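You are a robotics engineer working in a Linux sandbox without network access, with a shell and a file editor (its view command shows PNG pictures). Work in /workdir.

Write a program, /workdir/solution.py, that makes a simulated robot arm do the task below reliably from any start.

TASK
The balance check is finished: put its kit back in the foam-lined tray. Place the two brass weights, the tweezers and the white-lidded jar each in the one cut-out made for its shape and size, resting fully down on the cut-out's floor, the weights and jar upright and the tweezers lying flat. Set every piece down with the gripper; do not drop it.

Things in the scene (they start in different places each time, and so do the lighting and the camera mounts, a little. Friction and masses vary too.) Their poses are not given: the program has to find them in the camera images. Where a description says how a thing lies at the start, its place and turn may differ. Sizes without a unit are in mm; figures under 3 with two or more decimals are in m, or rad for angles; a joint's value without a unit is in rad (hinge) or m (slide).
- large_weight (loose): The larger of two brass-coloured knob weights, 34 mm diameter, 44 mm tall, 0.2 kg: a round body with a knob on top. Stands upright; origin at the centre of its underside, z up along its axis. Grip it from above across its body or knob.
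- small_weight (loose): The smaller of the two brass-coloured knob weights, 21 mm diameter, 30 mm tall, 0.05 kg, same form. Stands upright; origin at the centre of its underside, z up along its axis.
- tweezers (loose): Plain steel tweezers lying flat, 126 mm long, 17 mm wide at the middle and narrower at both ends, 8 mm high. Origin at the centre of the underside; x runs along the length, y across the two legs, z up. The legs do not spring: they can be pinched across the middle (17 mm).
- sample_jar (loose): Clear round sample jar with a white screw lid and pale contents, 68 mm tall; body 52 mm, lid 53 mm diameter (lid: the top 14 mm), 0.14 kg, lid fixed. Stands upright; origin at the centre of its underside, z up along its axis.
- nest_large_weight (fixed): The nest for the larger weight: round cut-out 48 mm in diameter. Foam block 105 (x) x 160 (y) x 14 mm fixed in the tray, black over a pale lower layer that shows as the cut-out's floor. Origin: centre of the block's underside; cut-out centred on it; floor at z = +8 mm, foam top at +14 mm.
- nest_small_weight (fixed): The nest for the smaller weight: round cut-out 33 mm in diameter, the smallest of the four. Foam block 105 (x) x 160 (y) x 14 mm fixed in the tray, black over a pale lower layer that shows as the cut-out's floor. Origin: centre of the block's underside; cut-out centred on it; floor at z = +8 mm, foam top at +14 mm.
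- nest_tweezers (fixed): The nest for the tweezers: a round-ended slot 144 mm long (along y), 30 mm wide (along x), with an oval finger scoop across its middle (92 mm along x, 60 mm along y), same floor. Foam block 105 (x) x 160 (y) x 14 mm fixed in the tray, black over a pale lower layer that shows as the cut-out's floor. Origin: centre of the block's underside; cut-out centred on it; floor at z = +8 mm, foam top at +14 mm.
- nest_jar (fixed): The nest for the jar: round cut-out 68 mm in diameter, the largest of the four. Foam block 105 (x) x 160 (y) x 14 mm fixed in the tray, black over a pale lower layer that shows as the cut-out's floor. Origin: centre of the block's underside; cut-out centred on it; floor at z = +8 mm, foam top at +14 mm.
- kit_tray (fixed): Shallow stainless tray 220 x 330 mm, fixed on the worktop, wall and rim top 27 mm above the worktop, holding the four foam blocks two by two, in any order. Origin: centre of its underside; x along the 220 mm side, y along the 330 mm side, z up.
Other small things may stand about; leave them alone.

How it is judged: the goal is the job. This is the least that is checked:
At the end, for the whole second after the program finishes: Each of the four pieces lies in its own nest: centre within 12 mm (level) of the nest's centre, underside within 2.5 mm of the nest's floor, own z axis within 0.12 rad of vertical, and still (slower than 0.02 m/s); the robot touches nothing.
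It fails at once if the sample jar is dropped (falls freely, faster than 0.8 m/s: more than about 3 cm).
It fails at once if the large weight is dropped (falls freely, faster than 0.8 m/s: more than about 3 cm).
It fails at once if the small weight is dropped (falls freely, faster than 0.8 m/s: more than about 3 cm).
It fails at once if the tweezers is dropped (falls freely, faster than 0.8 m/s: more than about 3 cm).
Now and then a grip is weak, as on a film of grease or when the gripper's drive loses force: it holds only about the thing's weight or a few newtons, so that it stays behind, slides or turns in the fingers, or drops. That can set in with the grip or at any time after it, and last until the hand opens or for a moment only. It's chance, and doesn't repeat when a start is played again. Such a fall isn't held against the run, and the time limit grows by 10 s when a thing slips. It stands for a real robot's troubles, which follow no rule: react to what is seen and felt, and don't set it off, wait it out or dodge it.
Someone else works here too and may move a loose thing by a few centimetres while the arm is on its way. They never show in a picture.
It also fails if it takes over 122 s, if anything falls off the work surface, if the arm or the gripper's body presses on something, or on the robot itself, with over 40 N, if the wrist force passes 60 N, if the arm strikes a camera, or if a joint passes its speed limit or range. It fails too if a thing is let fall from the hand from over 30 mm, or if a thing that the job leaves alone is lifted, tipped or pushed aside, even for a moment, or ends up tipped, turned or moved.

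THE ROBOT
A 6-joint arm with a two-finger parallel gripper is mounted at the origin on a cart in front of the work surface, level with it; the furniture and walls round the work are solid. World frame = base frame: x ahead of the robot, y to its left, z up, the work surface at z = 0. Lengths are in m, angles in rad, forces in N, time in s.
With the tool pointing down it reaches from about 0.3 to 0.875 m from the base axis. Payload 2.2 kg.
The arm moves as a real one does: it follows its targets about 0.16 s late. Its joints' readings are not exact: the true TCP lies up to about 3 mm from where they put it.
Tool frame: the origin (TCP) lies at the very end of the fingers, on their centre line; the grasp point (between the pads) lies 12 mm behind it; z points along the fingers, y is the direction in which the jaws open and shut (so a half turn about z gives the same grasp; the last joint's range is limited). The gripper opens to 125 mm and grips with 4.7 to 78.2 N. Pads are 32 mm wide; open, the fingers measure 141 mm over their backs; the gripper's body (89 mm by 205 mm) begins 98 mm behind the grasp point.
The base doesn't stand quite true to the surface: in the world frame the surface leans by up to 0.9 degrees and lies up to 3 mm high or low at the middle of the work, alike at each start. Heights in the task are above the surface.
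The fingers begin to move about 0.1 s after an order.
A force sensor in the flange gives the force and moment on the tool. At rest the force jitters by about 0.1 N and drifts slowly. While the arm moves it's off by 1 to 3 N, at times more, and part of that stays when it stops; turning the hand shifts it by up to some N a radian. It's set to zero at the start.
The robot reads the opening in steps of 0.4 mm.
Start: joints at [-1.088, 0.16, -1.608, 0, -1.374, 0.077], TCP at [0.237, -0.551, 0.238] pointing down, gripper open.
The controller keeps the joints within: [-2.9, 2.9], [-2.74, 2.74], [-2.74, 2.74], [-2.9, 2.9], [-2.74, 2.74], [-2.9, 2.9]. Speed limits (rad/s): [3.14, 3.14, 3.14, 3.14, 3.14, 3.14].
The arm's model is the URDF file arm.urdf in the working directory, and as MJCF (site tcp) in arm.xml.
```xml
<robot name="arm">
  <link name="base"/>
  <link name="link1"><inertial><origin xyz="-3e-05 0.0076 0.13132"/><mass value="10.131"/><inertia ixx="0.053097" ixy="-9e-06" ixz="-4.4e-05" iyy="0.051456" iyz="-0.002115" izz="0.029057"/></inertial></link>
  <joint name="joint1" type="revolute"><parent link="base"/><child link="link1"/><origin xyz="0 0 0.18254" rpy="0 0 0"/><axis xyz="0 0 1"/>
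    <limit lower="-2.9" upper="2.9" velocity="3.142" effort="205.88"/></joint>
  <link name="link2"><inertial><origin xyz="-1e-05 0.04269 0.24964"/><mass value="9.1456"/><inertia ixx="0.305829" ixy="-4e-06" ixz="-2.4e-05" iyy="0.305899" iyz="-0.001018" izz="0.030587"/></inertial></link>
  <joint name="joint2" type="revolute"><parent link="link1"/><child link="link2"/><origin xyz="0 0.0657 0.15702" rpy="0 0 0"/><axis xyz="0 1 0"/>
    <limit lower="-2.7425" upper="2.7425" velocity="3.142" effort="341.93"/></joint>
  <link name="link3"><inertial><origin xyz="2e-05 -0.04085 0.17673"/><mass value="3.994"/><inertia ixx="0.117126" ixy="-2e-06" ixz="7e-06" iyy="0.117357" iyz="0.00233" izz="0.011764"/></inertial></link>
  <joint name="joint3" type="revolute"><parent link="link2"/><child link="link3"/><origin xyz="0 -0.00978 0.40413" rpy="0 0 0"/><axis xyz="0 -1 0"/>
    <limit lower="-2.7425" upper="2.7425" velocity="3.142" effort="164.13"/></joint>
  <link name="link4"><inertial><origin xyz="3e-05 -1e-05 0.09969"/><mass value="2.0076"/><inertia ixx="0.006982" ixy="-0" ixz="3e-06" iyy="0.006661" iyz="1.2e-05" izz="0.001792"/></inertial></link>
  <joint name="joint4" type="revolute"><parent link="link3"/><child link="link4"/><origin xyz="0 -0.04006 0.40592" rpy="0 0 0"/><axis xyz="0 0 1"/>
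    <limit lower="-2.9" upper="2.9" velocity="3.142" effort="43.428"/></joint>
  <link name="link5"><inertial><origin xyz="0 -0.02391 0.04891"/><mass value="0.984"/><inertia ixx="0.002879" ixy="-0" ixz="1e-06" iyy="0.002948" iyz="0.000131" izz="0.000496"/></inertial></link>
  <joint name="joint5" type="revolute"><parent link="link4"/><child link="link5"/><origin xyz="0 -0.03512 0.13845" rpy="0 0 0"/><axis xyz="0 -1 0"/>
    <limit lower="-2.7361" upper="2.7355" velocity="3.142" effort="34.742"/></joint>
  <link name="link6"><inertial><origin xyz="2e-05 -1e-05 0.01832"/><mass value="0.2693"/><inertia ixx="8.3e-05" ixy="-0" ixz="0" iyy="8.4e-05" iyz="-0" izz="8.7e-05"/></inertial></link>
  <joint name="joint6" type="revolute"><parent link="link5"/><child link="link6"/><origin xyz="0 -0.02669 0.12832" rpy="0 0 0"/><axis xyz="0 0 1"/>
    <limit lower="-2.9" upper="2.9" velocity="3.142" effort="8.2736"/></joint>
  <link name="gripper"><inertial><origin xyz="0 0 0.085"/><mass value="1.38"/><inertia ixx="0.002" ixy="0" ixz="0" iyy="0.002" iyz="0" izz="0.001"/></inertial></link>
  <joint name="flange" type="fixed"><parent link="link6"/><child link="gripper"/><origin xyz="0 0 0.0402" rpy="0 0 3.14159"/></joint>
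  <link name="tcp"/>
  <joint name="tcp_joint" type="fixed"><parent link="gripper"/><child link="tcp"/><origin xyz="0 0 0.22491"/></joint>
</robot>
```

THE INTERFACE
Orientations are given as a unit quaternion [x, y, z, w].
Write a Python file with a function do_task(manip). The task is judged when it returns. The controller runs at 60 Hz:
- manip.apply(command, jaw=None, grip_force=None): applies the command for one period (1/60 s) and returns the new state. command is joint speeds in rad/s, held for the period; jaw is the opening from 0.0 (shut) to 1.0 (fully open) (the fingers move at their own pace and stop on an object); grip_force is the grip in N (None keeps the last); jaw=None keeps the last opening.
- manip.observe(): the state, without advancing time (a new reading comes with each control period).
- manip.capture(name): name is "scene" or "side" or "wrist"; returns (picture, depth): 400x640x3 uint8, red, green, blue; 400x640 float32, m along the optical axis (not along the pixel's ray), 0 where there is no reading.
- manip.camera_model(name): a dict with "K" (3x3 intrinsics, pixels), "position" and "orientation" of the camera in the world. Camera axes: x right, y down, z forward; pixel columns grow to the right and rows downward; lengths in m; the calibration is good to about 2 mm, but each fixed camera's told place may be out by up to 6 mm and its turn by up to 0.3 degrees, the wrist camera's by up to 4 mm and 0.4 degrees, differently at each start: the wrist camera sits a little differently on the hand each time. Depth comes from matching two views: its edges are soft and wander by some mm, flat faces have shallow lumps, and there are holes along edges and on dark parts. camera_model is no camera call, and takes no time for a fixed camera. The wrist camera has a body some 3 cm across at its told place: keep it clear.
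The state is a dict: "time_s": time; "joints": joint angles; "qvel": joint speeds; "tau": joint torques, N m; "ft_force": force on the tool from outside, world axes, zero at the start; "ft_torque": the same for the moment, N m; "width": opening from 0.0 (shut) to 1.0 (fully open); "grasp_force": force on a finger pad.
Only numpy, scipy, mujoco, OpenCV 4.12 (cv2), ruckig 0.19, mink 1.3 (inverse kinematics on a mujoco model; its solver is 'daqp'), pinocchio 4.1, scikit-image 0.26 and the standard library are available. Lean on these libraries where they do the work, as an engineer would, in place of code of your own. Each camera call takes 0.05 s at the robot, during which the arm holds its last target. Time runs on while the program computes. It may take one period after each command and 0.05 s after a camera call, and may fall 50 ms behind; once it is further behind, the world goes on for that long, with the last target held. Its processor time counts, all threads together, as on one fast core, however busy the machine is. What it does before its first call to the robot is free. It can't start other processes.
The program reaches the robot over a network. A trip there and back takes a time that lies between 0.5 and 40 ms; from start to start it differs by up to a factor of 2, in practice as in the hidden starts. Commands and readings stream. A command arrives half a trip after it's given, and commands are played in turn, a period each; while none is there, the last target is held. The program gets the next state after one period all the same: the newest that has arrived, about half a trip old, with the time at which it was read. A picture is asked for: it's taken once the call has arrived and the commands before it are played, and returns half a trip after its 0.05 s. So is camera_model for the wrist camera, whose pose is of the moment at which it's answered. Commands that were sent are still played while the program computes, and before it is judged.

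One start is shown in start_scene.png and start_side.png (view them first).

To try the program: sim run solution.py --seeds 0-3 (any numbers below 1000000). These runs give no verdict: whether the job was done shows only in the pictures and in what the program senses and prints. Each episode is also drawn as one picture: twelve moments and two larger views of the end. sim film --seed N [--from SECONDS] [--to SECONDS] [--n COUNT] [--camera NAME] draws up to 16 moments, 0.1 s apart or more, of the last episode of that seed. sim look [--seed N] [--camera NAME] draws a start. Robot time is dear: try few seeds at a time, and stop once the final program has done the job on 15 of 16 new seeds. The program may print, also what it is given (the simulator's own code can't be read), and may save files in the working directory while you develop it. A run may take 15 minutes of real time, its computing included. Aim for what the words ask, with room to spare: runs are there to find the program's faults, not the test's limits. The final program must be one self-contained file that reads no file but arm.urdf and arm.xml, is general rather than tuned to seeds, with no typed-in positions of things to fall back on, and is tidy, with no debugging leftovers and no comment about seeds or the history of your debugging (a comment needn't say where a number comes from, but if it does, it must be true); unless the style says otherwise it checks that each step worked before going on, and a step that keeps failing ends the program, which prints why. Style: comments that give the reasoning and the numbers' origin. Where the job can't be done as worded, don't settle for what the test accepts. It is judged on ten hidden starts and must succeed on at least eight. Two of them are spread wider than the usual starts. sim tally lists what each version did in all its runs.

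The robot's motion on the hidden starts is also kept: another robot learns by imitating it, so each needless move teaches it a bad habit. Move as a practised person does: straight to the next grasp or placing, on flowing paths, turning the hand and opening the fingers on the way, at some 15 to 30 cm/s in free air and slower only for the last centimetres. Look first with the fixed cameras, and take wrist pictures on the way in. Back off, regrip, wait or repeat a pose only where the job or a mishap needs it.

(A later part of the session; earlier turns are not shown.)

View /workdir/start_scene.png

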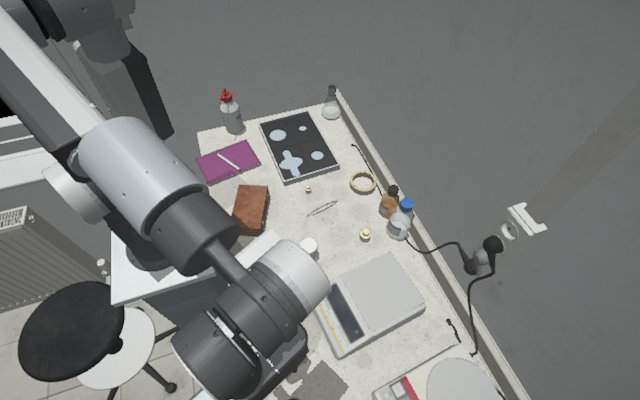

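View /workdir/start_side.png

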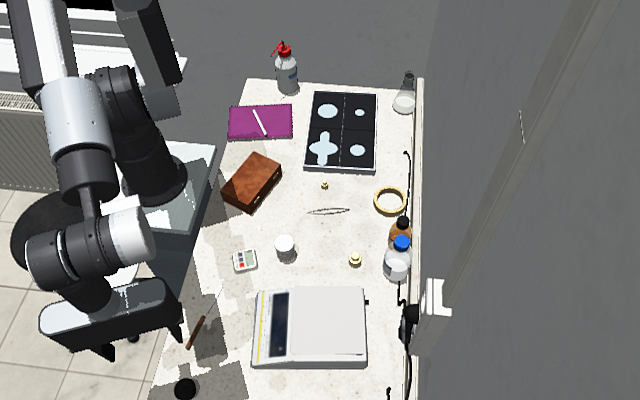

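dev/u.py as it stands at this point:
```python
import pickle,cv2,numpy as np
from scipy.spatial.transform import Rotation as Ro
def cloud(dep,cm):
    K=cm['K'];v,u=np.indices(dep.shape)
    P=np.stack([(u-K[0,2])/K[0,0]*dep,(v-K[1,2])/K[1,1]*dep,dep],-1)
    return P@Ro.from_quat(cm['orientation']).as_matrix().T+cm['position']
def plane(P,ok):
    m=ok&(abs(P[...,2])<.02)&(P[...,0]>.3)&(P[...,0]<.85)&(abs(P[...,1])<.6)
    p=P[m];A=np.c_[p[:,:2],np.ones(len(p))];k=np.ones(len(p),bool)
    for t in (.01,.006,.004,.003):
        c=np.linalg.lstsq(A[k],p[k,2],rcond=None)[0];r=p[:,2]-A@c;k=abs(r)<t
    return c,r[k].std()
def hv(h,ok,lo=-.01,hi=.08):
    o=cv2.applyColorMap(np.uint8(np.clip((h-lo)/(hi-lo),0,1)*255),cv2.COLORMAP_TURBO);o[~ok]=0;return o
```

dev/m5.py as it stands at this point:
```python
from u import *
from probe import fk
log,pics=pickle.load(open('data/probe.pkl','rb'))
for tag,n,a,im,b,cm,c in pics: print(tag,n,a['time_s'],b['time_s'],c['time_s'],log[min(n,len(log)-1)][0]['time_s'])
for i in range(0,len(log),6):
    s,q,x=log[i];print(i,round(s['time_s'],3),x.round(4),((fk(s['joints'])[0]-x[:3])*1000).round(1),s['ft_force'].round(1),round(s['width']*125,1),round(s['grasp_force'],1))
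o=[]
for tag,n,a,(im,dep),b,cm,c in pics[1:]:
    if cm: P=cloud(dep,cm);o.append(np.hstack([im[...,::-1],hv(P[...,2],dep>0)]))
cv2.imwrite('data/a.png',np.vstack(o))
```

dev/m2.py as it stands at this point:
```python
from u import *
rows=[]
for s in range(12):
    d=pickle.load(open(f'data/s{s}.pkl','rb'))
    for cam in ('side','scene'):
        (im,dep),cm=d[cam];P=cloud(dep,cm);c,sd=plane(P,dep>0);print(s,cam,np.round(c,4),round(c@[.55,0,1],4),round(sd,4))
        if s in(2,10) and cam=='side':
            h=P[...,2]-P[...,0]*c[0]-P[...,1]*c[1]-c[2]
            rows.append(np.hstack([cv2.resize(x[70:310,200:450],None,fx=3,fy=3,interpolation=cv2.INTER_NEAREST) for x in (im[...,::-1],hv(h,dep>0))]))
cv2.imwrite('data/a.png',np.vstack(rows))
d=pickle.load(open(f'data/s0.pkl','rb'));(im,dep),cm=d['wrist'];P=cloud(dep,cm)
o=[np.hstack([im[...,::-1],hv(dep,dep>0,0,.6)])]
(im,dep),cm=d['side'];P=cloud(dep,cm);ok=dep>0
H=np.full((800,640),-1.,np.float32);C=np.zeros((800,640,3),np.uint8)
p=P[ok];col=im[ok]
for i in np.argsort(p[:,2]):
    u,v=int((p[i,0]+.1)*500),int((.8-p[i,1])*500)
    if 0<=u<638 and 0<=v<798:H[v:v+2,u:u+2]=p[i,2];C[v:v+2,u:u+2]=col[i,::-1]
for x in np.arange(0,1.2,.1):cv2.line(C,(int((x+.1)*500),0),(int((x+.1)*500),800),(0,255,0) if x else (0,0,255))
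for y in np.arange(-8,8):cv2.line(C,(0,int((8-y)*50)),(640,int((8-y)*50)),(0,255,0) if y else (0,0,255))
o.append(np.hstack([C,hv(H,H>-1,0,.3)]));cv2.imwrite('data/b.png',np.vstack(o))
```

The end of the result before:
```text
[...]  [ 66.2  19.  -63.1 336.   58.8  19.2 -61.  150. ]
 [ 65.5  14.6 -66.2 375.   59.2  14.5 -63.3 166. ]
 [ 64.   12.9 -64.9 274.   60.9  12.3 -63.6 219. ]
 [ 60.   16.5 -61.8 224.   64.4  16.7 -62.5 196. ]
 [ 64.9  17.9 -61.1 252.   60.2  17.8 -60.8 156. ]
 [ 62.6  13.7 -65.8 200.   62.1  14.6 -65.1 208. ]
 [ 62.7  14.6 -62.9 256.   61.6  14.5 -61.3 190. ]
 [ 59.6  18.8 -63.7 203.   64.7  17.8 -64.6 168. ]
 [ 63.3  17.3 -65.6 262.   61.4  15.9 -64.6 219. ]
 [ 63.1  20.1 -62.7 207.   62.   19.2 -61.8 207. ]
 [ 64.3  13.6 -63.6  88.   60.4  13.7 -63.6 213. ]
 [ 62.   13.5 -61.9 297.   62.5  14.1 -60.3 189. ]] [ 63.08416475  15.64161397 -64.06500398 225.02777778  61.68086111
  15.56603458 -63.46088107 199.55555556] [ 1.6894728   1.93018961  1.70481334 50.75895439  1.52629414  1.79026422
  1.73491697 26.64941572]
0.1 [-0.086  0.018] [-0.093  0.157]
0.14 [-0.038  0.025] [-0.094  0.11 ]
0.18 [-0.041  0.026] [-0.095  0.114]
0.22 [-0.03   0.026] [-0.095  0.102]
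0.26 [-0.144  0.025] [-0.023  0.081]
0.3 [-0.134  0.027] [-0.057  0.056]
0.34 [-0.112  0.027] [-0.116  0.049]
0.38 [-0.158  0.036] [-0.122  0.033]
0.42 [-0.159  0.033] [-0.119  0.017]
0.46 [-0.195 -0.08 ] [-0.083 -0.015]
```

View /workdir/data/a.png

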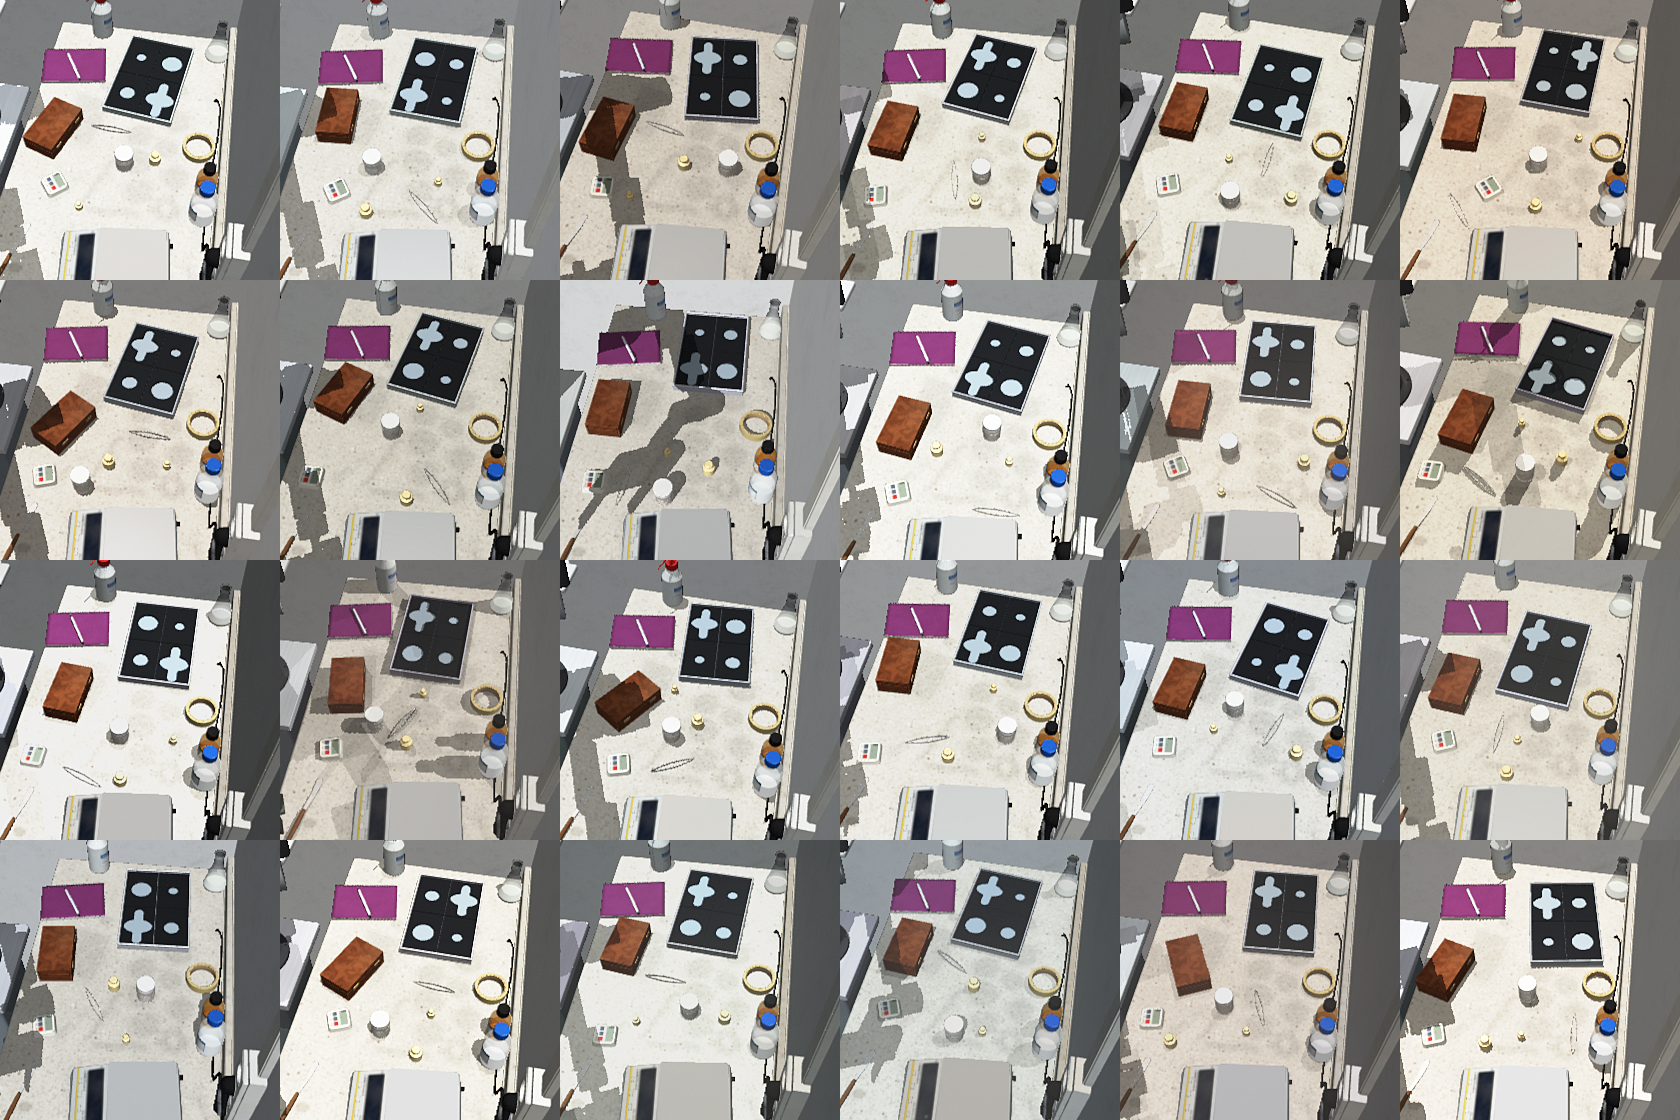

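```bash
cd /workdir; cat > solution.py <<'E'
"""Put the two weights, the tweezers and the jar back into their cut-outs in the foam tray.

The fixed cameras give a first fix (good to about 1 cm) on the pieces and the nests, and a height
map of everything else.  The wrist camera, calibrated on the robot's own fingers, refines piece and
nest on the way in, measures how the piece sits in the hand, and checks the result on the way out.
Motions are sums of overlapping jerk-limited strokes, so corners are rounded and a correction can
be added to a move that is under way.

Units: m, rad, N, s.  A hand pose is (x, y, z, yaw, pitch) of the TCP; at pitch 0 it points down.
"""
from collections import deque
from dataclasses import dataclass
from itertools import permutations

import cv2
import mink
import mujoco
import numpy as np
import ruckig
from scipy import ndimage, optimize
from scipy.spatial.transform import Rotation

cv2.setNumThreads(1)  # processor time is charged for all threads together

DT = 1 / 60
UP = np.array([0.0, 0.0, 1.0])

# The hand, from the task's description.
MAX_OPENING = 0.125
PAD_HALF_WIDTH = 0.016
FINGER_THICKNESS = 0.008        # (141 - 125) / 2 mm
BODY_HALF = (0.0445, 0.1025)
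BODY_BEHIND_TCP = 0.110         # 98 + 12 mm
CAPTURE_TIME = 0.05
# The fingers as the wrist camera shows them, averaged over 36 starts so that its mounting error
# cancels: tool x of the face towards the camera, and tool z of the step at the pad's upper end.
FINGER_FRONT = 0.0156
PAD_STEP = -0.0638

# The tray.  Heights are above the worktop: the blocks' 8 and 14 mm plus the tray's bottom, which
# measures 3 mm in the wrist camera.
FLOOR, FOAM, RIM = 0.011, 0.017, 0.027
TRAY_HALF = (0.110, 0.165)
BLOCK = np.array([0.105, 0.160])

# 20 N is several times what the heaviest piece (2 N) needs, yet lets a piece that meets something
# slide in the fingers before the wrist's 60 N limit is near.
GRIP_FORCE = 20.0
TOUCH_FORCE = 4.0               # above the sensor's 1 to 3 N of error in motion
BUMP_FORCE = 15.0               # turning the hand shifts the reading by up to 10 N a radian
CRUISE, CLIMB, SINK, CREEP = 0.26, 0.20, 0.14, 0.012    # m/s
TURN_RATE = 1.3                 # rad/s
HEADROOM = 0.010                # least height over anything that is passed
ROUNDING = 0.015                # further height, used to round the path's corners
LOOK_HEIGHT = 0.15              # from here the wrist camera takes in about 0.55 x 0.35 m
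ATTEMPTS = 5                    # per piece


class Mishap(Exception):
    """A step did not work; the piece is looked for and tried again."""


class GiveUp(Exception):
    """The job cannot go on."""


# ---------------------------------------------------------------------------------- the pieces

@dataclass
class Pose:
    """Centre of a piece's underside, and its axis (the tweezers' length, else its own z)."""
    base: np.ndarray
    axis: np.ndarray

    def moved(self, rotation, shift):
        return Pose(rotation @ self.base + shift, rotation @ self.axis)


class Piece:
    """What is known of a piece: its shape, how to hold it, and where it and its nest are."""

    def __init__(self, name, height, width, tip_height, nest_radius=None, shoulder=None, knob=None):
        self.name, self.height, self.width, self.knob = name, height, width, knob
        self.tip_height = tip_height    # of the fingertips over the underside, when gripped
        self.nest_radius = nest_radius
        self.round = nest_radius is not None
        self.pose = self.nest = None
        if self.round:
            r, top = width / 2, (knob or width) / 2
            shoulder = shoulder or height
            self.profile = np.array([(0, 0), (r, 0), (r, shoulder), (top, shoulder), (top, height),
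                                     (0, height)])
            self._tabulate_distance()

    TABLE_CELL, TABLE_HALF = 0.00025, 400

    def _tabulate_distance(self):
        """Signed distance to the turned profile, over (height, radius)."""
        outline = np.vstack([self.profile, self.profile[::-1] * (-1, 1)])
        solid = np.zeros((3 * self.TABLE_HALF, 2 * self.TABLE_HALF), np.uint8)
        cv2.fillPoly(solid, [np.int32(np.round(outline / self.TABLE_CELL) + self.TABLE_HALF)], 1)
        self._table = signed_distance(solid) * self.TABLE_CELL

    def distance(self, points, pose):
        """Signed distance of points from a round piece's surface."""
        offset = points - pose.base
        along = offset @ pose.axis
        radial = np.linalg.norm(offset - along[:, None] * pose.axis, axis=1)
        cells = np.array([along, radial]) / self.TABLE_CELL + self.TABLE_HALF
        return ndimage.map_coordinates(self._table, cells, order=1, mode="nearest")

    def hull(self, pose):
        """Points that outline the piece."""
        if not self.round:
            side = np.cross(UP, pose.axis)
            flat = pose.base + LEGS[::2, :1] * pose.axis + LEGS[::2, 1:] * side
            return np.vstack([flat, flat + self.height * UP])
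        u, v = perpendiculars(pose.axis)
        turn = np.linspace(0, 2 * np.pi, 12, endpoint=False)[:, None]
        ring = np.cos(turn) * u + np.sin(turn) * v
        return np.vstack([pose.base + r * ring + h * pose.axis for r, h in self.profile[1:-1]])

    def tilt(self, pose):
        """How far the piece is from upright, or the tweezers from level."""
        rise = np.clip(pose.axis[2], -1, 1)
        return np.arccos(rise) if self.round else abs(np.arcsin(rise))

    def in_cut_out(self, x, y, grow=0.0):
        """Whether (x, y) in the nest's frame lies in the cut-out, grown by a margin."""
        if self.round:
            return np.hypot(x, y) < self.nest_radius + grow
        slot = np.hypot(x, np.maximum(abs(y) - 0.057, 0)) < 0.015 + grow    # 144 x 30 mm
        return slot | (np.hypot(x / (0.046 + grow), y / (0.030 + grow)) < 1)   # 92 x 60 mm


def make_pieces():
    """Shoulder heights and knob diameters are measured with the wrist camera.  The weights are
    held by the body with the tips 3 to 4 mm clear of the 6 mm deep foam; the jar by its lid, well
    above its centre of mass; the tweezers with the tips just off the worktop."""
    return [Piece("large weight", 0.044, 0.034, 0.010, 0.024, shoulder=0.028, knob=0.021),
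            Piece("small weight", 0.030, 0.021, 0.009, 0.0165, shoulder=0.019, knob=0.012),
            Piece("jar", 0.068, 0.053, 0.030, 0.034),
            Piece("tweezers", 0.008, 0.017, 0.0015)]


# Centre lines of the tweezers' legs: two shallow arcs, 126 mm long and 17 mm over their backs.
_ALONG = np.linspace(-0.062, 0.062, 32)
_ACROSS = 0.001 + 0.0065 * (1 - (_ALONG / 0.063) ** 2)
LEGS = np.vstack([np.c_[_ALONG, _ACROSS], np.c_[_ALONG, -_ACROSS]])


# ------------------------------------------------------------------------------------ geometry

def signed_distance(solid):
    """Distance in cells from the edge of a mask, negative inside."""
    solid = np.uint8(solid)
    outside = cv2.distanceTransform(1 - solid, cv2.DIST_L2, 5)
    inside = cv2.distanceTransform(solid, cv2.DIST_L2, 5)
    return np.where(solid, 0.5 - inside, outside - 0.5)


def perpendiculars(axis):
    u = np.cross(axis, UP if abs(axis[2]) < 0.9 else (1.0, 0.0, 0.0))
    u /= np.linalg.norm(u)
    return u, np.cross(axis, u)


def heading(angle):
    return np.array([np.cos(angle), np.sin(angle), 0.0])


def turn2d(angle):
    return np.array([[np.cos(angle), -np.sin(angle)], [np.sin(angle), np.cos(angle)]])


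def hand_rotation(pose):
    """Tool axes in the world, for one hand pose or many."""
    return Rotation.from_euler("ZY", np.asarray(pose)[..., 3:5]).as_matrix() * (1, -1, -1)


def placed(points, poses):
    """Tool-frame points in the world, for each of many hand poses."""
    return points @ hand_rotation(poses).transpose(0, 2, 1) + poses[:, None, :3]


def box(size):
    return np.ones((int(size) | 1,) * 2, np.uint8)


def clusters(points, gap):
    """Split points into groups that lie more than about `gap` apart, seen from above."""
    if len(points) == 0:
        return []
    cells = np.int32((points[:, :2] - points[:, :2].min(0)) / (gap / 2))
    grid = np.zeros(cells.max(0) + 1, np.uint8)
    grid[tuple(cells.T)] = 1
    count, labels = cv2.connectedComponents(cv2.dilate(grid, np.ones((2, 2), np.uint8)))
    labels = labels[tuple(cells.T)]
    return [points[labels == k] for k in range(1, count)]


def span(points):
    """Diameter of the smallest circle round the points, seen from above."""
    return 2 * cv2.minEnclosingCircle(np.float32(points[:, :2] * 1000))[1] / 1000


class View:
    """One picture with its depth as world points."""

    def __init__(self, picture, depth, intrinsics, rotation, position):
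        self.picture, self.K = picture, intrinsics
        self.depth = cv2.medianBlur(depth, 3)   # also closes single-pixel holes
        self.valid = self.depth > 0
        # Soft edges leave points in mid-air; they are where depth jumps by over 3 % in 3 pixels.
        jump = cv2.morphologyEx(self.depth, cv2.MORPH_GRADIENT, box(3))
        self.clean = self.valid & (jump < 0.03 * self.depth)
        self.hand = np.zeros_like(self.valid)
        self.set_pose(rotation, position)

    def set_pose(self, rotation, position):
        self.rotation, self.position = rotation, position
        self.points = self.points_in(rotation, position)
        self.z = np.ascontiguousarray(self.points[..., 2])

    def points_in(self, rotation, position):
        """The depth image as points in a frame in which the camera has the given pose."""
        rows, cols = self.depth.shape
        d = self.depth
        scaled = cv2.merge([d * np.arange(cols, dtype=np.float32),
                            d * np.arange(rows, dtype=np.float32)[:, None], d])
        return cv2.transform(scaled, np.c_[rotation @ np.linalg.inv(self.K), position])

    def project(self, points):
        """Pixel coordinates and depths of world points."""
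        seen = (points - self.position) @ self.rotation @ self.K.T
        return seen[:, :2] / seen[:, 2:], seen[:, 2]

    def around(self, centre, radius):
        """Mask of the pixels whose points are within a level distance of a place."""
        dx = self.points[..., 0] - np.float32(centre[0])
        dy = self.points[..., 1] - np.float32(centre[1])
        return self.valid & (dx * dx + dy * dy < radius ** 2)

    def pixels(self, length, place):
        """Size in pixels of a length at a place."""
        return length * self.K[0, 0] / self.project(place[None])[1][0]

    def from_above(self, image, centre, half, cell, yaw=0.0):
        """Resample an image on the level plane through `centre`: a square of 2 half + 1 cells,
        whose columns run along `yaw` and whose rows a quarter turn on."""
        ex, ey = heading(yaw) * cell, heading(yaw + np.pi / 2) * cell
        corner = centre - half * (ex + ey)
        homography = self.K @ self.rotation.T @ np.c_[ex, ey, corner - self.position]
        return cv2.warpPerspective(np.float32(image), homography, (2 * half + 1,) * 2,
                                   flags=cv2.INTER_LINEAR | cv2.WARP_INVERSE_MAP)

    def level_near(self, centre, radius, expected):
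        """Height of the flat surface expected near a place, or None if little of it shows."""
        z = self.z[self.around(centre, radius) & self.clean]
        for window in (0.006, 0.002):
            near = z[abs(z - expected) < window]
            if len(near) < 500:
                return None
            expected = float(np.median(near))
        return expected


def match_tweezers(ridges, cell, angles):
    """Best place of the two legs on a map of thin ridges (0 to 1): score, offset, angle.

    Ridges beside and between the legs count against, and the weaker leg decides, so that neither a
    single line (a cable, a shadow's edge) nor a speckled patch passes for the tweezers."""
    half = int(0.066 / cell)
    best = (-np.inf, None, None)
    left = LEGS[:len(LEGS) // 2]
    fine = np.c_[np.linspace(-0.062, 0.062, 128), np.zeros(128)]
    fine[:, 1] = np.interp(fine[:, 0], *left.T)
    flank = np.vstack([fine + (0, 0.007), fine[40:-40] * (1, 0)])
    smooth = cv2.GaussianBlur(ridges, (0, 0), 0.0012 / cell)
    for angle in angles:
        scores = []
        for side in (1, -1):
            kernel = np.zeros((2 * half + 1,) * 2, np.float32)
            for line, sign in ((fine, 1), (flank, -1)):
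                at = np.int32(np.round(line * (1, side) @ turn2d(angle).T / cell)) + half
                np.add.at(kernel, (at[:, 1], at[:, 0]), sign / len(line))
            scores.append(cv2.matchTemplate(smooth, kernel, cv2.TM_CCORR))
        _, score, _, at = cv2.minMaxLoc(np.minimum(*scores))
        if score > best[0]:
            best = (score, (np.array(at) + half - len(ridges) // 2) * cell, angle)
    return best


def match_cut_out(piece, inside, cell):
    """Best place of a cut-out's edge on a map that is high in it and low on the foam, in the
    nest's axes: score (the mean step across the edge) and offset from the map's middle."""
    band = 0.004
    reach = (piece.nest_radius if piece.round else 0.072) + band
    half = int(reach / cell) + 1
    y, x = np.mgrid[-half:half + 1, -half:half + 1] * cell
    within = piece.in_cut_out(x, y)
    inner, outer = within & ~piece.in_cut_out(x, y, -band), piece.in_cut_out(x, y, band) & ~within
    kernel = np.float32(inner / inner.sum() - outer / outer.sum())
    scores = cv2.GaussianBlur(cv2.matchTemplate(inside, kernel, cv2.TM_CCORR), (0, 0), 1)
    _, score, _, at = cv2.minMaxLoc(scores)
    return score, (np.array(at) + half - len(inside) // 2) * cell


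# --------------------------------------------------------------------------- the fixed cameras

REACH = (0.25, 0.875)   # of the arm, with 5 cm to spare on the inside


def in_reach(points):
    distance = np.hypot(points[..., 0], points[..., 1])
    return (points[..., 0] > 0.2) & (distance > REACH[0]) & (distance < REACH[1])


def fixed_view(manip, name, skeleton):
    """A fixed camera's view, levelled so that the worktop is z = 0, with the arm marked."""
    model = manip.camera_model(name)
    view = View(*manip.capture(name), model["K"],
                Rotation.from_quat(model["orientation"]).as_matrix(), model["position"])
    top = view.points[view.clean & in_reach(view.points) & (abs(view.z) < 0.02)][::7]
    rows = np.c_[top[:, :2], np.ones(len(top))]
    keep = np.ones(len(top), bool)
    for window in (0.010, 0.006, 0.004, 0.003):     # narrow down to the depth's noise
        plane = np.linalg.lstsq(rows[keep], top[keep, 2], rcond=None)[0]
        keep = abs(top[:, 2] - rows @ plane) < window
    middle = top[keep].mean(0)
    right = Rotation.align_vectors([UP], [(-plane[0], -plane[1], 1)])[0].as_matrix()
    view.set_pose(right @ view.rotation, right @ (view.position - middle) + middle * (1, 1, 0))

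    raised = view.valid & (view.z > 0.03)
    high = view.points[raised]
    near_arm = np.zeros(len(high), bool)
    for point in np.float32(skeleton):
        near_arm |= ((high - point) ** 2).sum(1) < 0.16 ** 2    # covers the hand and the housings
    view.hand[raised] = near_arm
    view.hand = cv2.dilate(np.uint8(view.hand), box(7)) > 0
    return view


def find_tray(view, pieces):
    """The tray's centre and turn, and the nests' centres by piece; None if it is not seen."""
    colour = np.float32(cv2.blur(view.picture, (3, 3)))
    grey = colour.mean(2)
    worktop = np.median(grey[in_reach(view.points) & (abs(view.z) < 0.004)])
    height = cv2.blur(view.z, (5, 5))
    foam = (view.valid & in_reach(view.points) & (abs(height - FOAM) < 0.009)
            & (grey < 0.5 * worktop) & (np.ptp(colour, axis=2) < 12 + 0.15 * grey))
    foam = cv2.morphologyEx(np.uint8(foam), cv2.MORPH_OPEN, box(3)) > 0
    groups = clusters(view.points[foam], 0.016)
    if not groups:
        return None
    centre, size, degrees = cv2.minAreaRect(np.float32(max(groups, key=len)[:, :2] * 1000))
    if abs(np.sort(size) / 1000 - 2 * BLOCK).max() > 0.04:
        return None
    yaw = np.radians(degrees) + (np.pi / 2 if size[0] > size[1] else 0)
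    yaw = (yaw + np.pi / 2) % np.pi - np.pi / 2

    # Try each cut-out in each block.  On a log scale the edge is as strong in shadow as in light.
    shade = np.log(np.float32(view.picture).mean(2) + 8)
    grid = np.array([(-1, -1), (-1, 1), (1, -1), (1, 1)]) * BLOCK / 2
    scores, places = np.zeros((4, 4)), np.zeros((4, 4, 2))
    for j, block in enumerate(np.array(centre) / 1000 + grid @ turn2d(yaw).T):
        for i, piece in enumerate(pieces):
            half = int(1000 * (piece.nest_radius or 0.072)) + 20     # searches 15 mm each way
            patch = view.from_above(shade, np.r_[block, (FLOOR + FOAM) / 2], half, 0.001, yaw)
            scores[i, j], offset = match_cut_out(piece, patch, 0.001)
            places[i, j] = block + turn2d(yaw) @ offset
    which, where = optimize.linear_sum_assignment(scores, maximize=True)
    if scores[which, where].min() < 0.15:
        return None
    nests = places[which, where]
    centre = nests.mean(0)
    yaw = np.angle(np.sum((nests - centre) @ (1, 1j) * np.conj(grid[where] @ (1, 1j))))
    return centre, yaw, nests


def spot_round(view, piece):
    """First fix on an upright round piece: (how much it looks like it, pose), or None."""
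    usable = view.valid & in_reach(view.points) & ~view.hand
    colour = np.float32(view.picture) + 1
    warmth = (colour[..., 0] - colour[..., 2]) / colour.sum(2)
    warmth -= np.median(warmth[usable & (abs(view.z) < 0.004)])     # takes out the light's tint
    if piece.knob:
        mask = (warmth > 0.04) & (colour[..., 1] > 0.75 * colour[..., 0]) & (view.z > 0.007)
        mask &= view.z < 0.06
    else:
        mask = (abs(warmth) < 0.05) & (abs(view.z - piece.height) < 0.009)
    best = None
    for group in clusters(view.points[usable & mask], 0.008):
        if len(group) < 8 or not 0.5 * piece.width < span(group) < piece.width + 0.025:
            continue
        centre = np.median(group, axis=0)
        close = view.around(centre, piece.width / 2)
        # The piece stands alone: most of a ring round it is bare worktop.
        ring = view.around(centre, piece.width / 2 + 0.025) & ~view.around(
            centre, piece.width / 2 + 0.010)
        if close.sum() < 8 or ring.sum() < 8:
            continue
        bare = np.mean(view.z[ring] < 0.010)
        top = np.percentile(view.z[close], 92)
        # Soft depth takes about 5 mm off a knob's height at this distance.
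        error = abs(top - piece.height + (0.005 if piece.knob else 0))
        likeness = bare - error / 0.020
        if error < 0.010 and bare > 0.4 and (best is None or likeness > best[0]):
            best = (likeness, Pose(centre * (1, 1, 0), UP))
    return best


def spot_tweezers(view):
    """First fix on the tweezers, which are too thin for the fixed cameras' depth: two dark lines
    on a flat part of the worktop.  Returns (score, pose)."""
    shade = np.log(np.float32(view.picture).mean(2) + 8)
    lines = np.clip(cv2.morphologyEx(shade, cv2.MORPH_BLACKHAT, box(3)) / 0.15, 0, 1)
    raised = (abs(cv2.blur(view.z, (3, 3))) > 0.009) | ~view.valid | ~in_reach(view.points)
    lines[cv2.dilate(np.uint8(raised), box(5)) > 0] = 0
    cell, middle = 0.002, np.array([np.mean(REACH), 0, 0.004])
    ridges = view.from_above(lines, middle, int(0.42 / cell), cell)
    score, offset, angle = match_tweezers(ridges, cell, np.radians(np.arange(0, 180, 4)))
    return score, Pose(np.r_[middle[:2] + offset, 0], heading(angle))


def spot(views, piece):
    """A piece's pose from whichever fixed camera shows it best, or None."""
    found = [spot_round(v, piece) if piece.round else spot_tweezers(v) for v in views]
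    found = [f for f in found if f is not None and f[0] > 0.15]
    return max(found, key=lambda f: f[0])[1] if found else None


class Surroundings:
    """Height map of the bench, for choosing grasps and the height at which to travel."""

    CELL, ORIGIN, SHAPE = 0.005, np.array([0.1, -0.8]), (180, 320)

    def __init__(self, views, pieces, tray_centre, tray_yaw):
        self.pieces = pieces
        self.fixed = np.zeros(self.SHAPE, np.float32)
        for view in views:
            hidden = np.uint8(view.hand)
            for piece in pieces:    # the pieces move, so they are drawn in afresh each time
                if piece.round and piece.pose is not None:
                    outline = cv2.convexHull(np.int32(view.project(piece.hull(piece.pose))[0]))
                    cv2.fillConvexPoly(hidden, outline, 1)
                    cv2.polylines(hidden, [outline], True, 1, 9)
            points = view.points[view.clean & (hidden == 0) & (view.z > 0.010) & (view.z < 0.45)]
            np.maximum.at(self.fixed, self.cells(points), points[:, 2])
        self.fixed = cv2.morphologyEx(self.fixed, cv2.MORPH_CLOSE, box(3))
        # The thin rim is blurred away in the depth, so the tray is drawn from its description.
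        places = np.indices(self.SHAPE).transpose(1, 2, 0) * self.CELL + self.ORIGIN
        beyond = (abs((places - tray_centre) @ turn2d(tray_yaw)) - TRAY_HALF).max(2)
        self.fixed[beyond < 0] = FOAM
        rim = abs(beyond + 0.002) < self.CELL
        self.fixed[rim] = np.maximum(self.fixed[rim], RIM)

    def cells(self, points):
        index = np.int32(np.round((points[..., :2] - self.ORIGIN) / self.CELL))
        return tuple(np.clip(index[..., k], 0, self.SHAPE[k] - 1) for k in (0, 1))

    def heights(self, without):
        heights = self.fixed.copy()
        for piece in self.pieces:
            if piece is not without and piece.pose is not None:
                hull = piece.hull(piece.pose)
                layer = np.zeros_like(heights)
                outline = cv2.convexHull(np.stack(self.cells(hull)[::-1], 1))
                cv2.fillConvexPoly(layer, outline, float(hull[:, 2].max()))
                heights = np.maximum(heights, layer)
        return heights

    def clearance(self, poses, points, without):
        """For each hand pose, the least level distance of the tool-frame points from anything
        that stands as high as they are."""
        heights, world = self.heights(without), placed(points, poses)
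        levels = np.int32(np.maximum(world[..., 2], 0.005) / 0.005)
        rows, cols = self.cells(world)
        gaps = np.zeros(levels.shape)
        for level in np.unique(levels):
            here = levels == level
            gaps[here] = signed_distance(heights > level * 0.005)[rows[here], cols[here]]
        return gaps.min(1) * self.CELL

    def lowest_safe(self, poses, points, without):
        """For each hand pose, the lowest TCP height at which the points pass over everything
        within 1 cm, which is about the map's error."""
        heights = cv2.dilate(self.heights(without), cv2.getStructuringElement(
            cv2.MORPH_ELLIPSE, (5, 5)))
        world = placed(points, poses * (1, 1, 0, 1, 1))
        return (heights[self.cells(world)] - world[..., 2]).max(1) + HEADROOM


# ---------------------------------------------------------------------------- the wrist camera

def fit_round(view, piece, points, axis):
    """Fit a round piece to points, starting from an axis: (quality from 0 to 1, pose)."""
    points = np.float64(points[::len(points) // 300 + 1])
    along = points @ axis
    if axis[2] > 0.8:       # the top face shows
        top = points[along > np.percentile(along, 97) - 0.003].mean(0)
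        middle = top - axis * piece.height / 2
    else:                   # the near side shows
        middle = points.mean(0)
        away = middle - view.position
        middle = middle + away / np.linalg.norm(away) * 0.35 * piece.width
    u, v = perpendiculars(axis)

    def pose_of(x):
        leaning = axis + x[3] * u + x[4] * v
        leaning = leaning / np.linalg.norm(leaning)
        return Pose(middle + x[:3] * 0.01 - leaning * piece.height / 2, leaning)

    def residuals(x):   # in mm; the last two keep an ill-determined lean near where it started
        return np.r_[1000 * piece.distance(points, pose_of(x)), 4 * x[3:]]

    # Starting away from zero keeps the relative difference step larger than the table's rounding.
    result = optimize.least_squares(lambda x: residuals(x - 1), np.ones(5), loss="cauchy",
                                    diff_step=0.01, max_nfev=15, xtol=1e-3, ftol=1e-3)
    pose = pose_of(result.x - 1)
    explained = np.mean(abs(piece.distance(points, pose)) < 0.0018)
    # Nor may the camera see through where the piece is meant to be.
    hull = piece.hull(pose)
    pixels, depths = view.project(hull + 0.25 * (hull.mean(0) - hull))
    cols, rows = np.int32(np.round(pixels)).T
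    shown = (cols >= 0) & (cols < view.depth.shape[1]) & (rows >= 0) & (rows < view.depth.shape[0])
    solid = np.zeros(len(hull), bool)
    solid[shown] = view.depth[rows[shown], cols[shown]] < depths[shown] + 0.004
    return explained * solid.mean(), pose


GOOD_FIT = 0.7


def best_fit(view, piece, points, axes):
    """The pose that fits best of those reached from several starting axes, or None."""
    best = (GOOD_FIT, None)
    for axis in axes:
        best = max(best, fit_round(view, piece, points, axis), key=lambda fit: fit[0])
        if best[0] > 0.85:
            break
    return best[1]


def locate_round(view, piece, near, radius, any_way_up):
    """A round piece's pose within a radius of a place, or None."""
    # What sticks up from its surroundings and is no wider than the piece.
    z = np.where(view.valid & ~view.hand, view.z, np.float32(0))
    size = view.pixels(1.5 * piece.width, near + piece.height * UP)
    ground = cv2.morphologyEx(cv2.morphologyEx(z, cv2.MORPH_CLOSE, box(7)), cv2.MORPH_OPEN, box(size))
    mask = (z - ground > 0.35 * piece.width) & (z < RIM + 1.3 * piece.height)
    mask = cv2.morphologyEx(np.uint8(mask), cv2.MORPH_OPEN, box(view.pixels(0.006, near))) > 0
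    points = view.points[mask & view.clean & view.around(near, radius + piece.width)]
    groups = [g for g in clusters(points, 0.004)
              if len(g) > 60 and 0.6 * piece.width < span(g) < 1.2 * np.hypot(piece.width, piece.height)]
    for group in sorted(groups, key=lambda g: np.linalg.norm(g.mean(0)[:2] - near[:2]))[:4]:
        axes = [UP]
        if any_way_up:
            axes += [heading(angle) for angle in np.arange(8) * np.pi / 4]
        pose = best_fit(view, piece, group, axes)
        if pose is not None and -0.008 < piece.hull(pose)[:, 2].min() < RIM + 0.005:
            return pose
    return None


def locate_tweezers(view, near, radius, angles):
    """The tweezers' pose within a radius of a place, or None.  The legs show in the wrist camera's
    depth as two ridges, whatever the light."""
    z = cv2.blur(view.z, (3, 3))
    ground = cv2.morphologyEx(z, cv2.MORPH_OPEN, box(view.pixels(0.008, near)))
    ridges = np.clip((z - ground - 0.0008) / 0.002, 0, 1)
    spoilt = view.hand | ~view.valid | (z > RIM + 0.025)
    ridges[cv2.dilate(np.uint8(spoilt), box(7)) > 0] = 0

    cell, level = 0.002, near + 0.005 * UP
    coarse = view.from_above(cv2.blur(ridges, (3, 3)), level, int((radius + 0.066) / cell), cell)
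    score, offset, angle = match_tweezers(coarse, cell, angles)
    if score < 0.25:
        return None
    level[:2] += offset

    def legs(x):
        flat = LEGS @ turn2d(angle + x[2] / 60).T + x[:2] / 1000
        return view.project(level + np.c_[flat, np.zeros(len(flat))])[0].T[::-1]

    smooth = cv2.GaussianBlur(ridges, (0, 0), view.pixels(0.0012, near))
    x = optimize.minimize(lambda x: -ndimage.map_coordinates(smooth, legs(x), order=1).mean(),
                          np.zeros(3), method="Nelder-Mead",
                          options=dict(initial_simplex=np.vstack([np.zeros(3), 2 * np.eye(3)]),
                                       xatol=0.1, fatol=1e-3)).x
    # The underside is level with the highest stretch of what the legs lie on.
    under = ndimage.map_coordinates(cv2.blur(ground, (5, 5)), legs(x), order=0)
    on_ridge = ndimage.map_coordinates(ridges, legs(x), order=1) > 0.3
    if on_ridge.mean() < 0.5:
        return None
    support = np.percentile(under[on_ridge], 70) + 0.0004
    # A wrong guess of the height has slid the place along the line of sight.
    ray = level + np.r_[x[:2] / 1000, 0] - view.position
    seen = view.position + ray * (support + 0.005 - view.position[2]) / ray[2]
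    return Pose(np.r_[seen[:2], support], heading(angle + x[2] / 60))


def locate_nest(view, piece, yaw, radius):
    """Centre of a nest's floor from the 6 mm dip in the depth, or None if too little shows."""
    foam = view.level_near(piece.nest, 0.07, piece.nest[2] + FOAM - FLOOR)
    if foam is None:
        return None
    covered = cv2.dilate(np.uint8(view.valid & (view.z > foam + 0.005)), box(9)) > 0
    dip = np.clip((foam - 0.003 - view.z) / 0.002, -1, 1) * (view.valid & ~covered)
    cell = 0.0007
    half = int(((piece.nest_radius or 0.072) + 0.005 + radius) / cell)
    patch = view.from_above(dip, np.r_[piece.nest[:2], foam - 0.003], half, cell, yaw)
    score, offset = match_cut_out(piece, patch, cell)
    if score < 0.55:    # a whole edge gives nearly 2, so this asks for about a third of it
        return None
    return np.r_[piece.nest[:2] + turn2d(yaw) @ offset, foam - FOAM + FLOOR]


def locate_held(view, piece, expected, floor):
    """The pose of the piece between the pads, or None.  `floor`: height of what is beneath."""
    x, y, z = view.in_tool.transpose(2, 0, 1)
    between = (view.clean & (abs(y) < piece.width / 2 - 0.001) & (z > -0.07) & (z < 0.08)
               & (abs(x) < 0.075) & ~view.hand & (view.z > floor + 0.003))
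    groups = clusters(view.points[between], 0.004)
    if not piece.round or not groups:
        return None
    jaw_axis = view.tool_rotation[:, 1]
    return best_fit(view, piece, max(groups, key=len),
                    [Rotation.from_rotvec(jaw_axis * turn).apply(expected.axis)
                     for turn in (0, 0.6, -0.6, 1.2, -1.2)])


# ------------------------------------------------------------------------------------- the arm

def stroke(distance, speed, acceleration):
    """Share of a rest-to-rest move that is done after each period, jerk-limited."""
    if abs(distance) < 1e-5:
        return np.ones(1)
    wanted = ruckig.InputParameter(1)
    wanted.current_position, wanted.target_position = [0.0], [abs(distance)]
    wanted.max_velocity, wanted.max_acceleration = [speed], [acceleration]
    wanted.max_jerk = [8 * acceleration]
    path = ruckig.Trajectory(1)
    ruckig.Ruckig(1).calculate(wanted, path)
    times = np.minimum(np.arange(1, np.ceil(path.duration / DT) + 1) * DT, path.duration)
    return np.array([path.at_time(t)[0][0] for t in times]) / abs(distance)


def padded(series, length):
    """A series continued to a length with its last entry."""
    return series[np.minimum(np.arange(length), len(series) - 1)]


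def superposed(plan, change, shares, delay=0):
    """A plan with one more stroke added, which starts `delay` periods after its first pose."""
    shares = np.r_[np.zeros(delay + 1), shares]
    length = max(len(plan), len(shares))
    return padded(plan, length) + padded(shares, length)[:, None] * change


def level_stroke(change):
    """Shares of a move across the bench, with the hand turning on the way."""
    distance = max(np.linalg.norm(change[:2]), abs(change[3:]).max() * CRUISE / TURN_RATE)
    return stroke(distance, CRUISE, 0.6)


def vertical(change):
    return np.array([0, 0, change, 0, 0.0])


class Arm:
    """Plays a plan of hand poses, one a period, and keeps the wrist camera calibrated."""

    def __init__(self, manip):
        self.model = mujoco.MjModel.from_xml_path("arm.xml")
        self.data = mujoco.MjData(self.model)
        self.target = mink.Configuration(self.model)
        self.task = mink.FrameTask("tcp", "site", position_cost=1.0, orientation_cost=1.0)
        self.limits = [mink.ConfigurationLimit(self.model, min_distance_from_limits=0.05),
                       mink.VelocityLimit(self.model, {f"joint{k}": 2.4 for k in range(1, 7)})]
        self.manip = manip
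        self.state = manip.observe()
        self.target.update(self.state["joints"])
        self.forces = deque([self.state["ft_force"]], maxlen=24)
        self.jaw = MAX_OPENING
        rotation, position = self.tool()
        self.plan = np.array([[*position, np.arctan2(rotation[1, 0], rotation[0, 0]), 0.0]])
        self.calibrate()

    def tool(self, joints=None):
        """Measured rotation and position of the TCP."""
        self.data.qpos[:] = self.state["joints"] if joints is None else joints
        mujoco.mj_kinematics(self.model, self.data)
        return self.data.site_xmat[0].reshape(3, 3).copy(), self.data.site_xpos[0].copy()

    def skeleton(self):
        """Points along the links, down to the fingers."""
        joints = np.vstack([self.data.xpos[:0], self.tool()[1], self.data.xpos[::-1]])
        return np.vstack([np.linspace(a, b, int(np.linalg.norm(b - a) / 0.06) + 2)[:-1]
                          for a, b in zip(joints, joints[1:])])

    @property
    def pose(self):
        """The hand pose commanded last."""
        return self.plan[0]

    @property
    def opening(self):
        return self.state["width"] * MAX_OPENING

    def calibrate(self):
        """Take the wrist camera's told mounting, and shift it so that the open fingers appear
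        where they are.  This takes its error of up to 4 mm down to about 1 mm near the TCP."""
        model = self.manip.camera_model("wrist")
        rotation, position = self.tool()
        self.K = model["K"]
        self.mount_rotation = rotation.T @ Rotation.from_quat(model["orientation"]).as_matrix()
        self.mount = rotation.T @ (model["position"] - position)
        view = self.look()
        x, y, z = view.in_tool[view.valid & (view.depth < 0.26)].T
        lower = (z > -0.05) & (z < -0.012)
        errors = []
        for side in (1, -1):
            out = y * side
            pad = np.median(out[lower & (out > 0.05) & (abs(x) < 0.008)])
            front = np.median(x[lower & (abs(out - pad - 0.005) < 0.002) & (x > 0)])
            step = np.median(z[(abs(out - pad - 0.0015) < 0.0007) & (abs(z - PAD_STEP) < 0.008)
                               & (abs(x - front + PAD_HALF_WIDTH) < 0.011)])
            errors.append((front - FINGER_FRONT, side * pad, step - PAD_STEP))
        error = np.mean(errors, axis=0)
        if not np.all(abs(error) < 0.008):
            raise GiveUp("the wrist camera does not show the fingers where they should be")
        self.mount = self.mount - error

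    def look(self):
        """A wrist picture, posed for the moment at which it was taken: the call's beginning."""
        before = self.manip.observe()
        picture, depth = self.manip.capture("wrist")
        self.state = after = self.manip.observe()
        share = np.clip(1 - CAPTURE_TIME / max(after["time_s"] - before["time_s"], DT), 0, 1)
        rotation, position = self.tool(before["joints"] + share * (after["joints"] - before["joints"]))
        view = View(picture, depth, self.K, rotation @ self.mount_rotation,
                    position + rotation @ self.mount)
        view.tool_rotation, view.tool_position = rotation, position
        view.in_tool = view.points_in(self.mount_rotation, self.mount)
        x, y, z = cv2.split(view.in_tool)
        pads = [state["width"] * MAX_OPENING / 2 for state in (before, after)]
        fingers = ((z < 0.004) & (abs(x) < PAD_HALF_WIDTH + 0.005)
                   & (abs(y) > min(pads) - 0.002) & (abs(y) < max(pads) + 0.016))
        view.hand = view.valid & (fingers | (z < -0.085))
        return view

    def outline(self, opening, fingers=True):
        """Tool-frame points on the undersides of the body, the camera and the fingers."""
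        def patch(xs, ys, z):
            return [(x, y, z) for x in xs for y in ys]
        half_x, half_y = BODY_HALF
        # The body's underside is entered 1 cm low: thin tall things read short in the depth.
        points = patch(np.linspace(-half_x, half_x, 7), np.linspace(-half_y, half_y, 15),
                       0.010 - BODY_BEHIND_TCP)
        near = np.linspace(-0.02, 0.02, 3)
        points += patch(self.mount[0] + near, self.mount[1] + near, self.mount[2] + 0.025)
        if fingers:
            out = opening / 2 + np.array([0, FINGER_THICKNESS])
            points += patch(np.linspace(-PAD_HALF_WIDTH, PAD_HALF_WIDTH, 5), np.r_[out, -out], 0.0)
        return np.array(points)

    def step(self):
        if len(self.plan) > 1:
            self.plan = self.plan[1:]
        self.task.set_target(mink.SE3.from_rotation_and_translation(
            mink.SO3.from_matrix(hand_rotation(self.pose)), self.pose[:3]))
        speeds = mink.solve_ik(self.target, [self.task], DT, "daqp", 1e-6, limits=self.limits)
        self.target.integrate_inplace(speeds, DT)
        self.state = self.manip.apply(speeds, jaw=self.jaw / MAX_OPENING, grip_force=GRIP_FORCE)
        self.forces.append(self.state["ft_force"])

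    def push(self):
        """The force that has come on in the last 0.3 s or so; the sensor's offset wanders."""
        forces = np.array(self.forces)
        return forces[-2:].mean(0) - np.median(forces[:12], axis=0)

    def halt(self):
        """Drop the rest of the plan; the lagging arm coasts to the pose commanded last."""
        self.plan = self.plan[:1]

    def yield_to_contact(self):
        """Take the target back to where the hand is, so that it stops pressing."""
        back = np.r_[self.tool()[1] - self.pose[:3], 0, 0]
        self.plan = superposed(self.plan[:1], back, np.array([0.5, 0.8, 1.0]))

    def add(self, change, shares, delay=0):
        self.plan = superposed(self.plan, change, shares, delay)

    def play(self, until=None, watch=None):
        """Follow the plan to its end, or until a condition holds; says whether it held."""
        while not (until and until()):
            if len(self.plan) == 1:
                return False
            self.step()
            if np.linalg.norm(self.push()) > BUMP_FORCE:
                self.yield_to_contact()
                while len(self.plan) > 1:
                    self.step()
                self.forces.clear()
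                raise Mishap("the hand bumped into something")
            if watch:
                watch()
        return True

    def wait(self, seconds, until=None):
        """Go on for at most so long, with the plan or at its end; says whether `until` held."""
        for _ in range(round(seconds / DT)):
            self.step()
            if until and until():
                return True
        return False


# ------------------------------------------------------------------------------------- the job

class Job:
    def __init__(self, manip, pieces):
        self.manip, self.pieces = manip, pieces
        self.arm = Arm(manip)
        self.hold = None    # the held piece's pose in the tool frame

    def fixed_views(self):
        skeleton = self.arm.skeleton()
        return [fixed_view(self.manip, name, skeleton) for name in ("side", "scene")]

    def survey(self):
        views = self.fixed_views()
        tray = find_tray(views[0], self.pieces) or find_tray(views[1], self.pieces)
        if tray is None:
            raise GiveUp("neither fixed camera shows the tray with its four cut-outs")
        centre, self.tray_yaw, nests = tray
        for piece, nest in zip(self.pieces, nests):
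            piece.nest = np.r_[nest, FLOOR]
            piece.pose = spot(views, piece)
        self.bench = Surroundings(views, self.pieces, centre, self.tray_yaw)
E
cat > dev/t1.py <<'E'
import sys;sys.path.insert(0,'/workdir')
from u import *
import solution as S,time
class M:
    def __init__(s,k):s.d=pickle.load(open(f'data/s{k}.pkl','rb'))
    def observe(s):return s.d['state']
    def capture(s,n):return s.d[n][0]
    def camera_model(s,n):return s.d[n][1]
if __name__=='__main__':
  ims=[];hs=[]
  for k in range(36):
    t=time.process_time();J=S.Job(M(k),S.make_pieces());t1=time.process_time();J.survey();t2=time.process_time()
    V=J.fixed_views();o=f'{k} {t2-t1:.2f} '
    for p in J.pieces:
        f=[S.spot_round(v,p) if p.round else S.spot_tweezers(v) for v in V]
        o+=' | '+' '.join('  --' if a is None else '%.2f'%a[0] for a in f)+(' d%3.0f'%(1000*np.linalg.norm(f[0][1].base-f[1][1].base)) if all(f) else '     ')
    tr=[S.find_tray(v,J.pieces) for v in V]
    print(o,'tray',None if not all(tr) else (np.round(1000*np.linalg.norm(tr[0][2]-tr[1][2],axis=1)),round(np.degrees(tr[0][1]-tr[1][1]),1)))
    im=V[0].picture[...,::-1].copy()
    for p,c in zip(J.pieces,((0,0,255),(0,200,0),(255,0,0),(255,0,255))):
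        if p.pose is not None:cv2.polylines(im,[cv2.convexHull(np.int32(V[0].project(p.hull(p.pose))[0].round()))],True,c)
        cv2.circle(im,np.int32(V[0].project(p.nest[None])[0][0].round()),3,c,-1)
    ims.append(im[80:310,200:450]);h=J.bench.heights(None).T[::-1];hs.append(hv(h,h>0,0,.25))
  cv2.imwrite('data/a.png',np.vstack([np.hstack(ims[i*6:i*6+6]) for i in range(6)]))
  cv2.imwrite('data/b.png',np.vstack([np.hstack(hs[i*9:i*9+9]) for i in range(4)]))
E
python dev/t1.py
```

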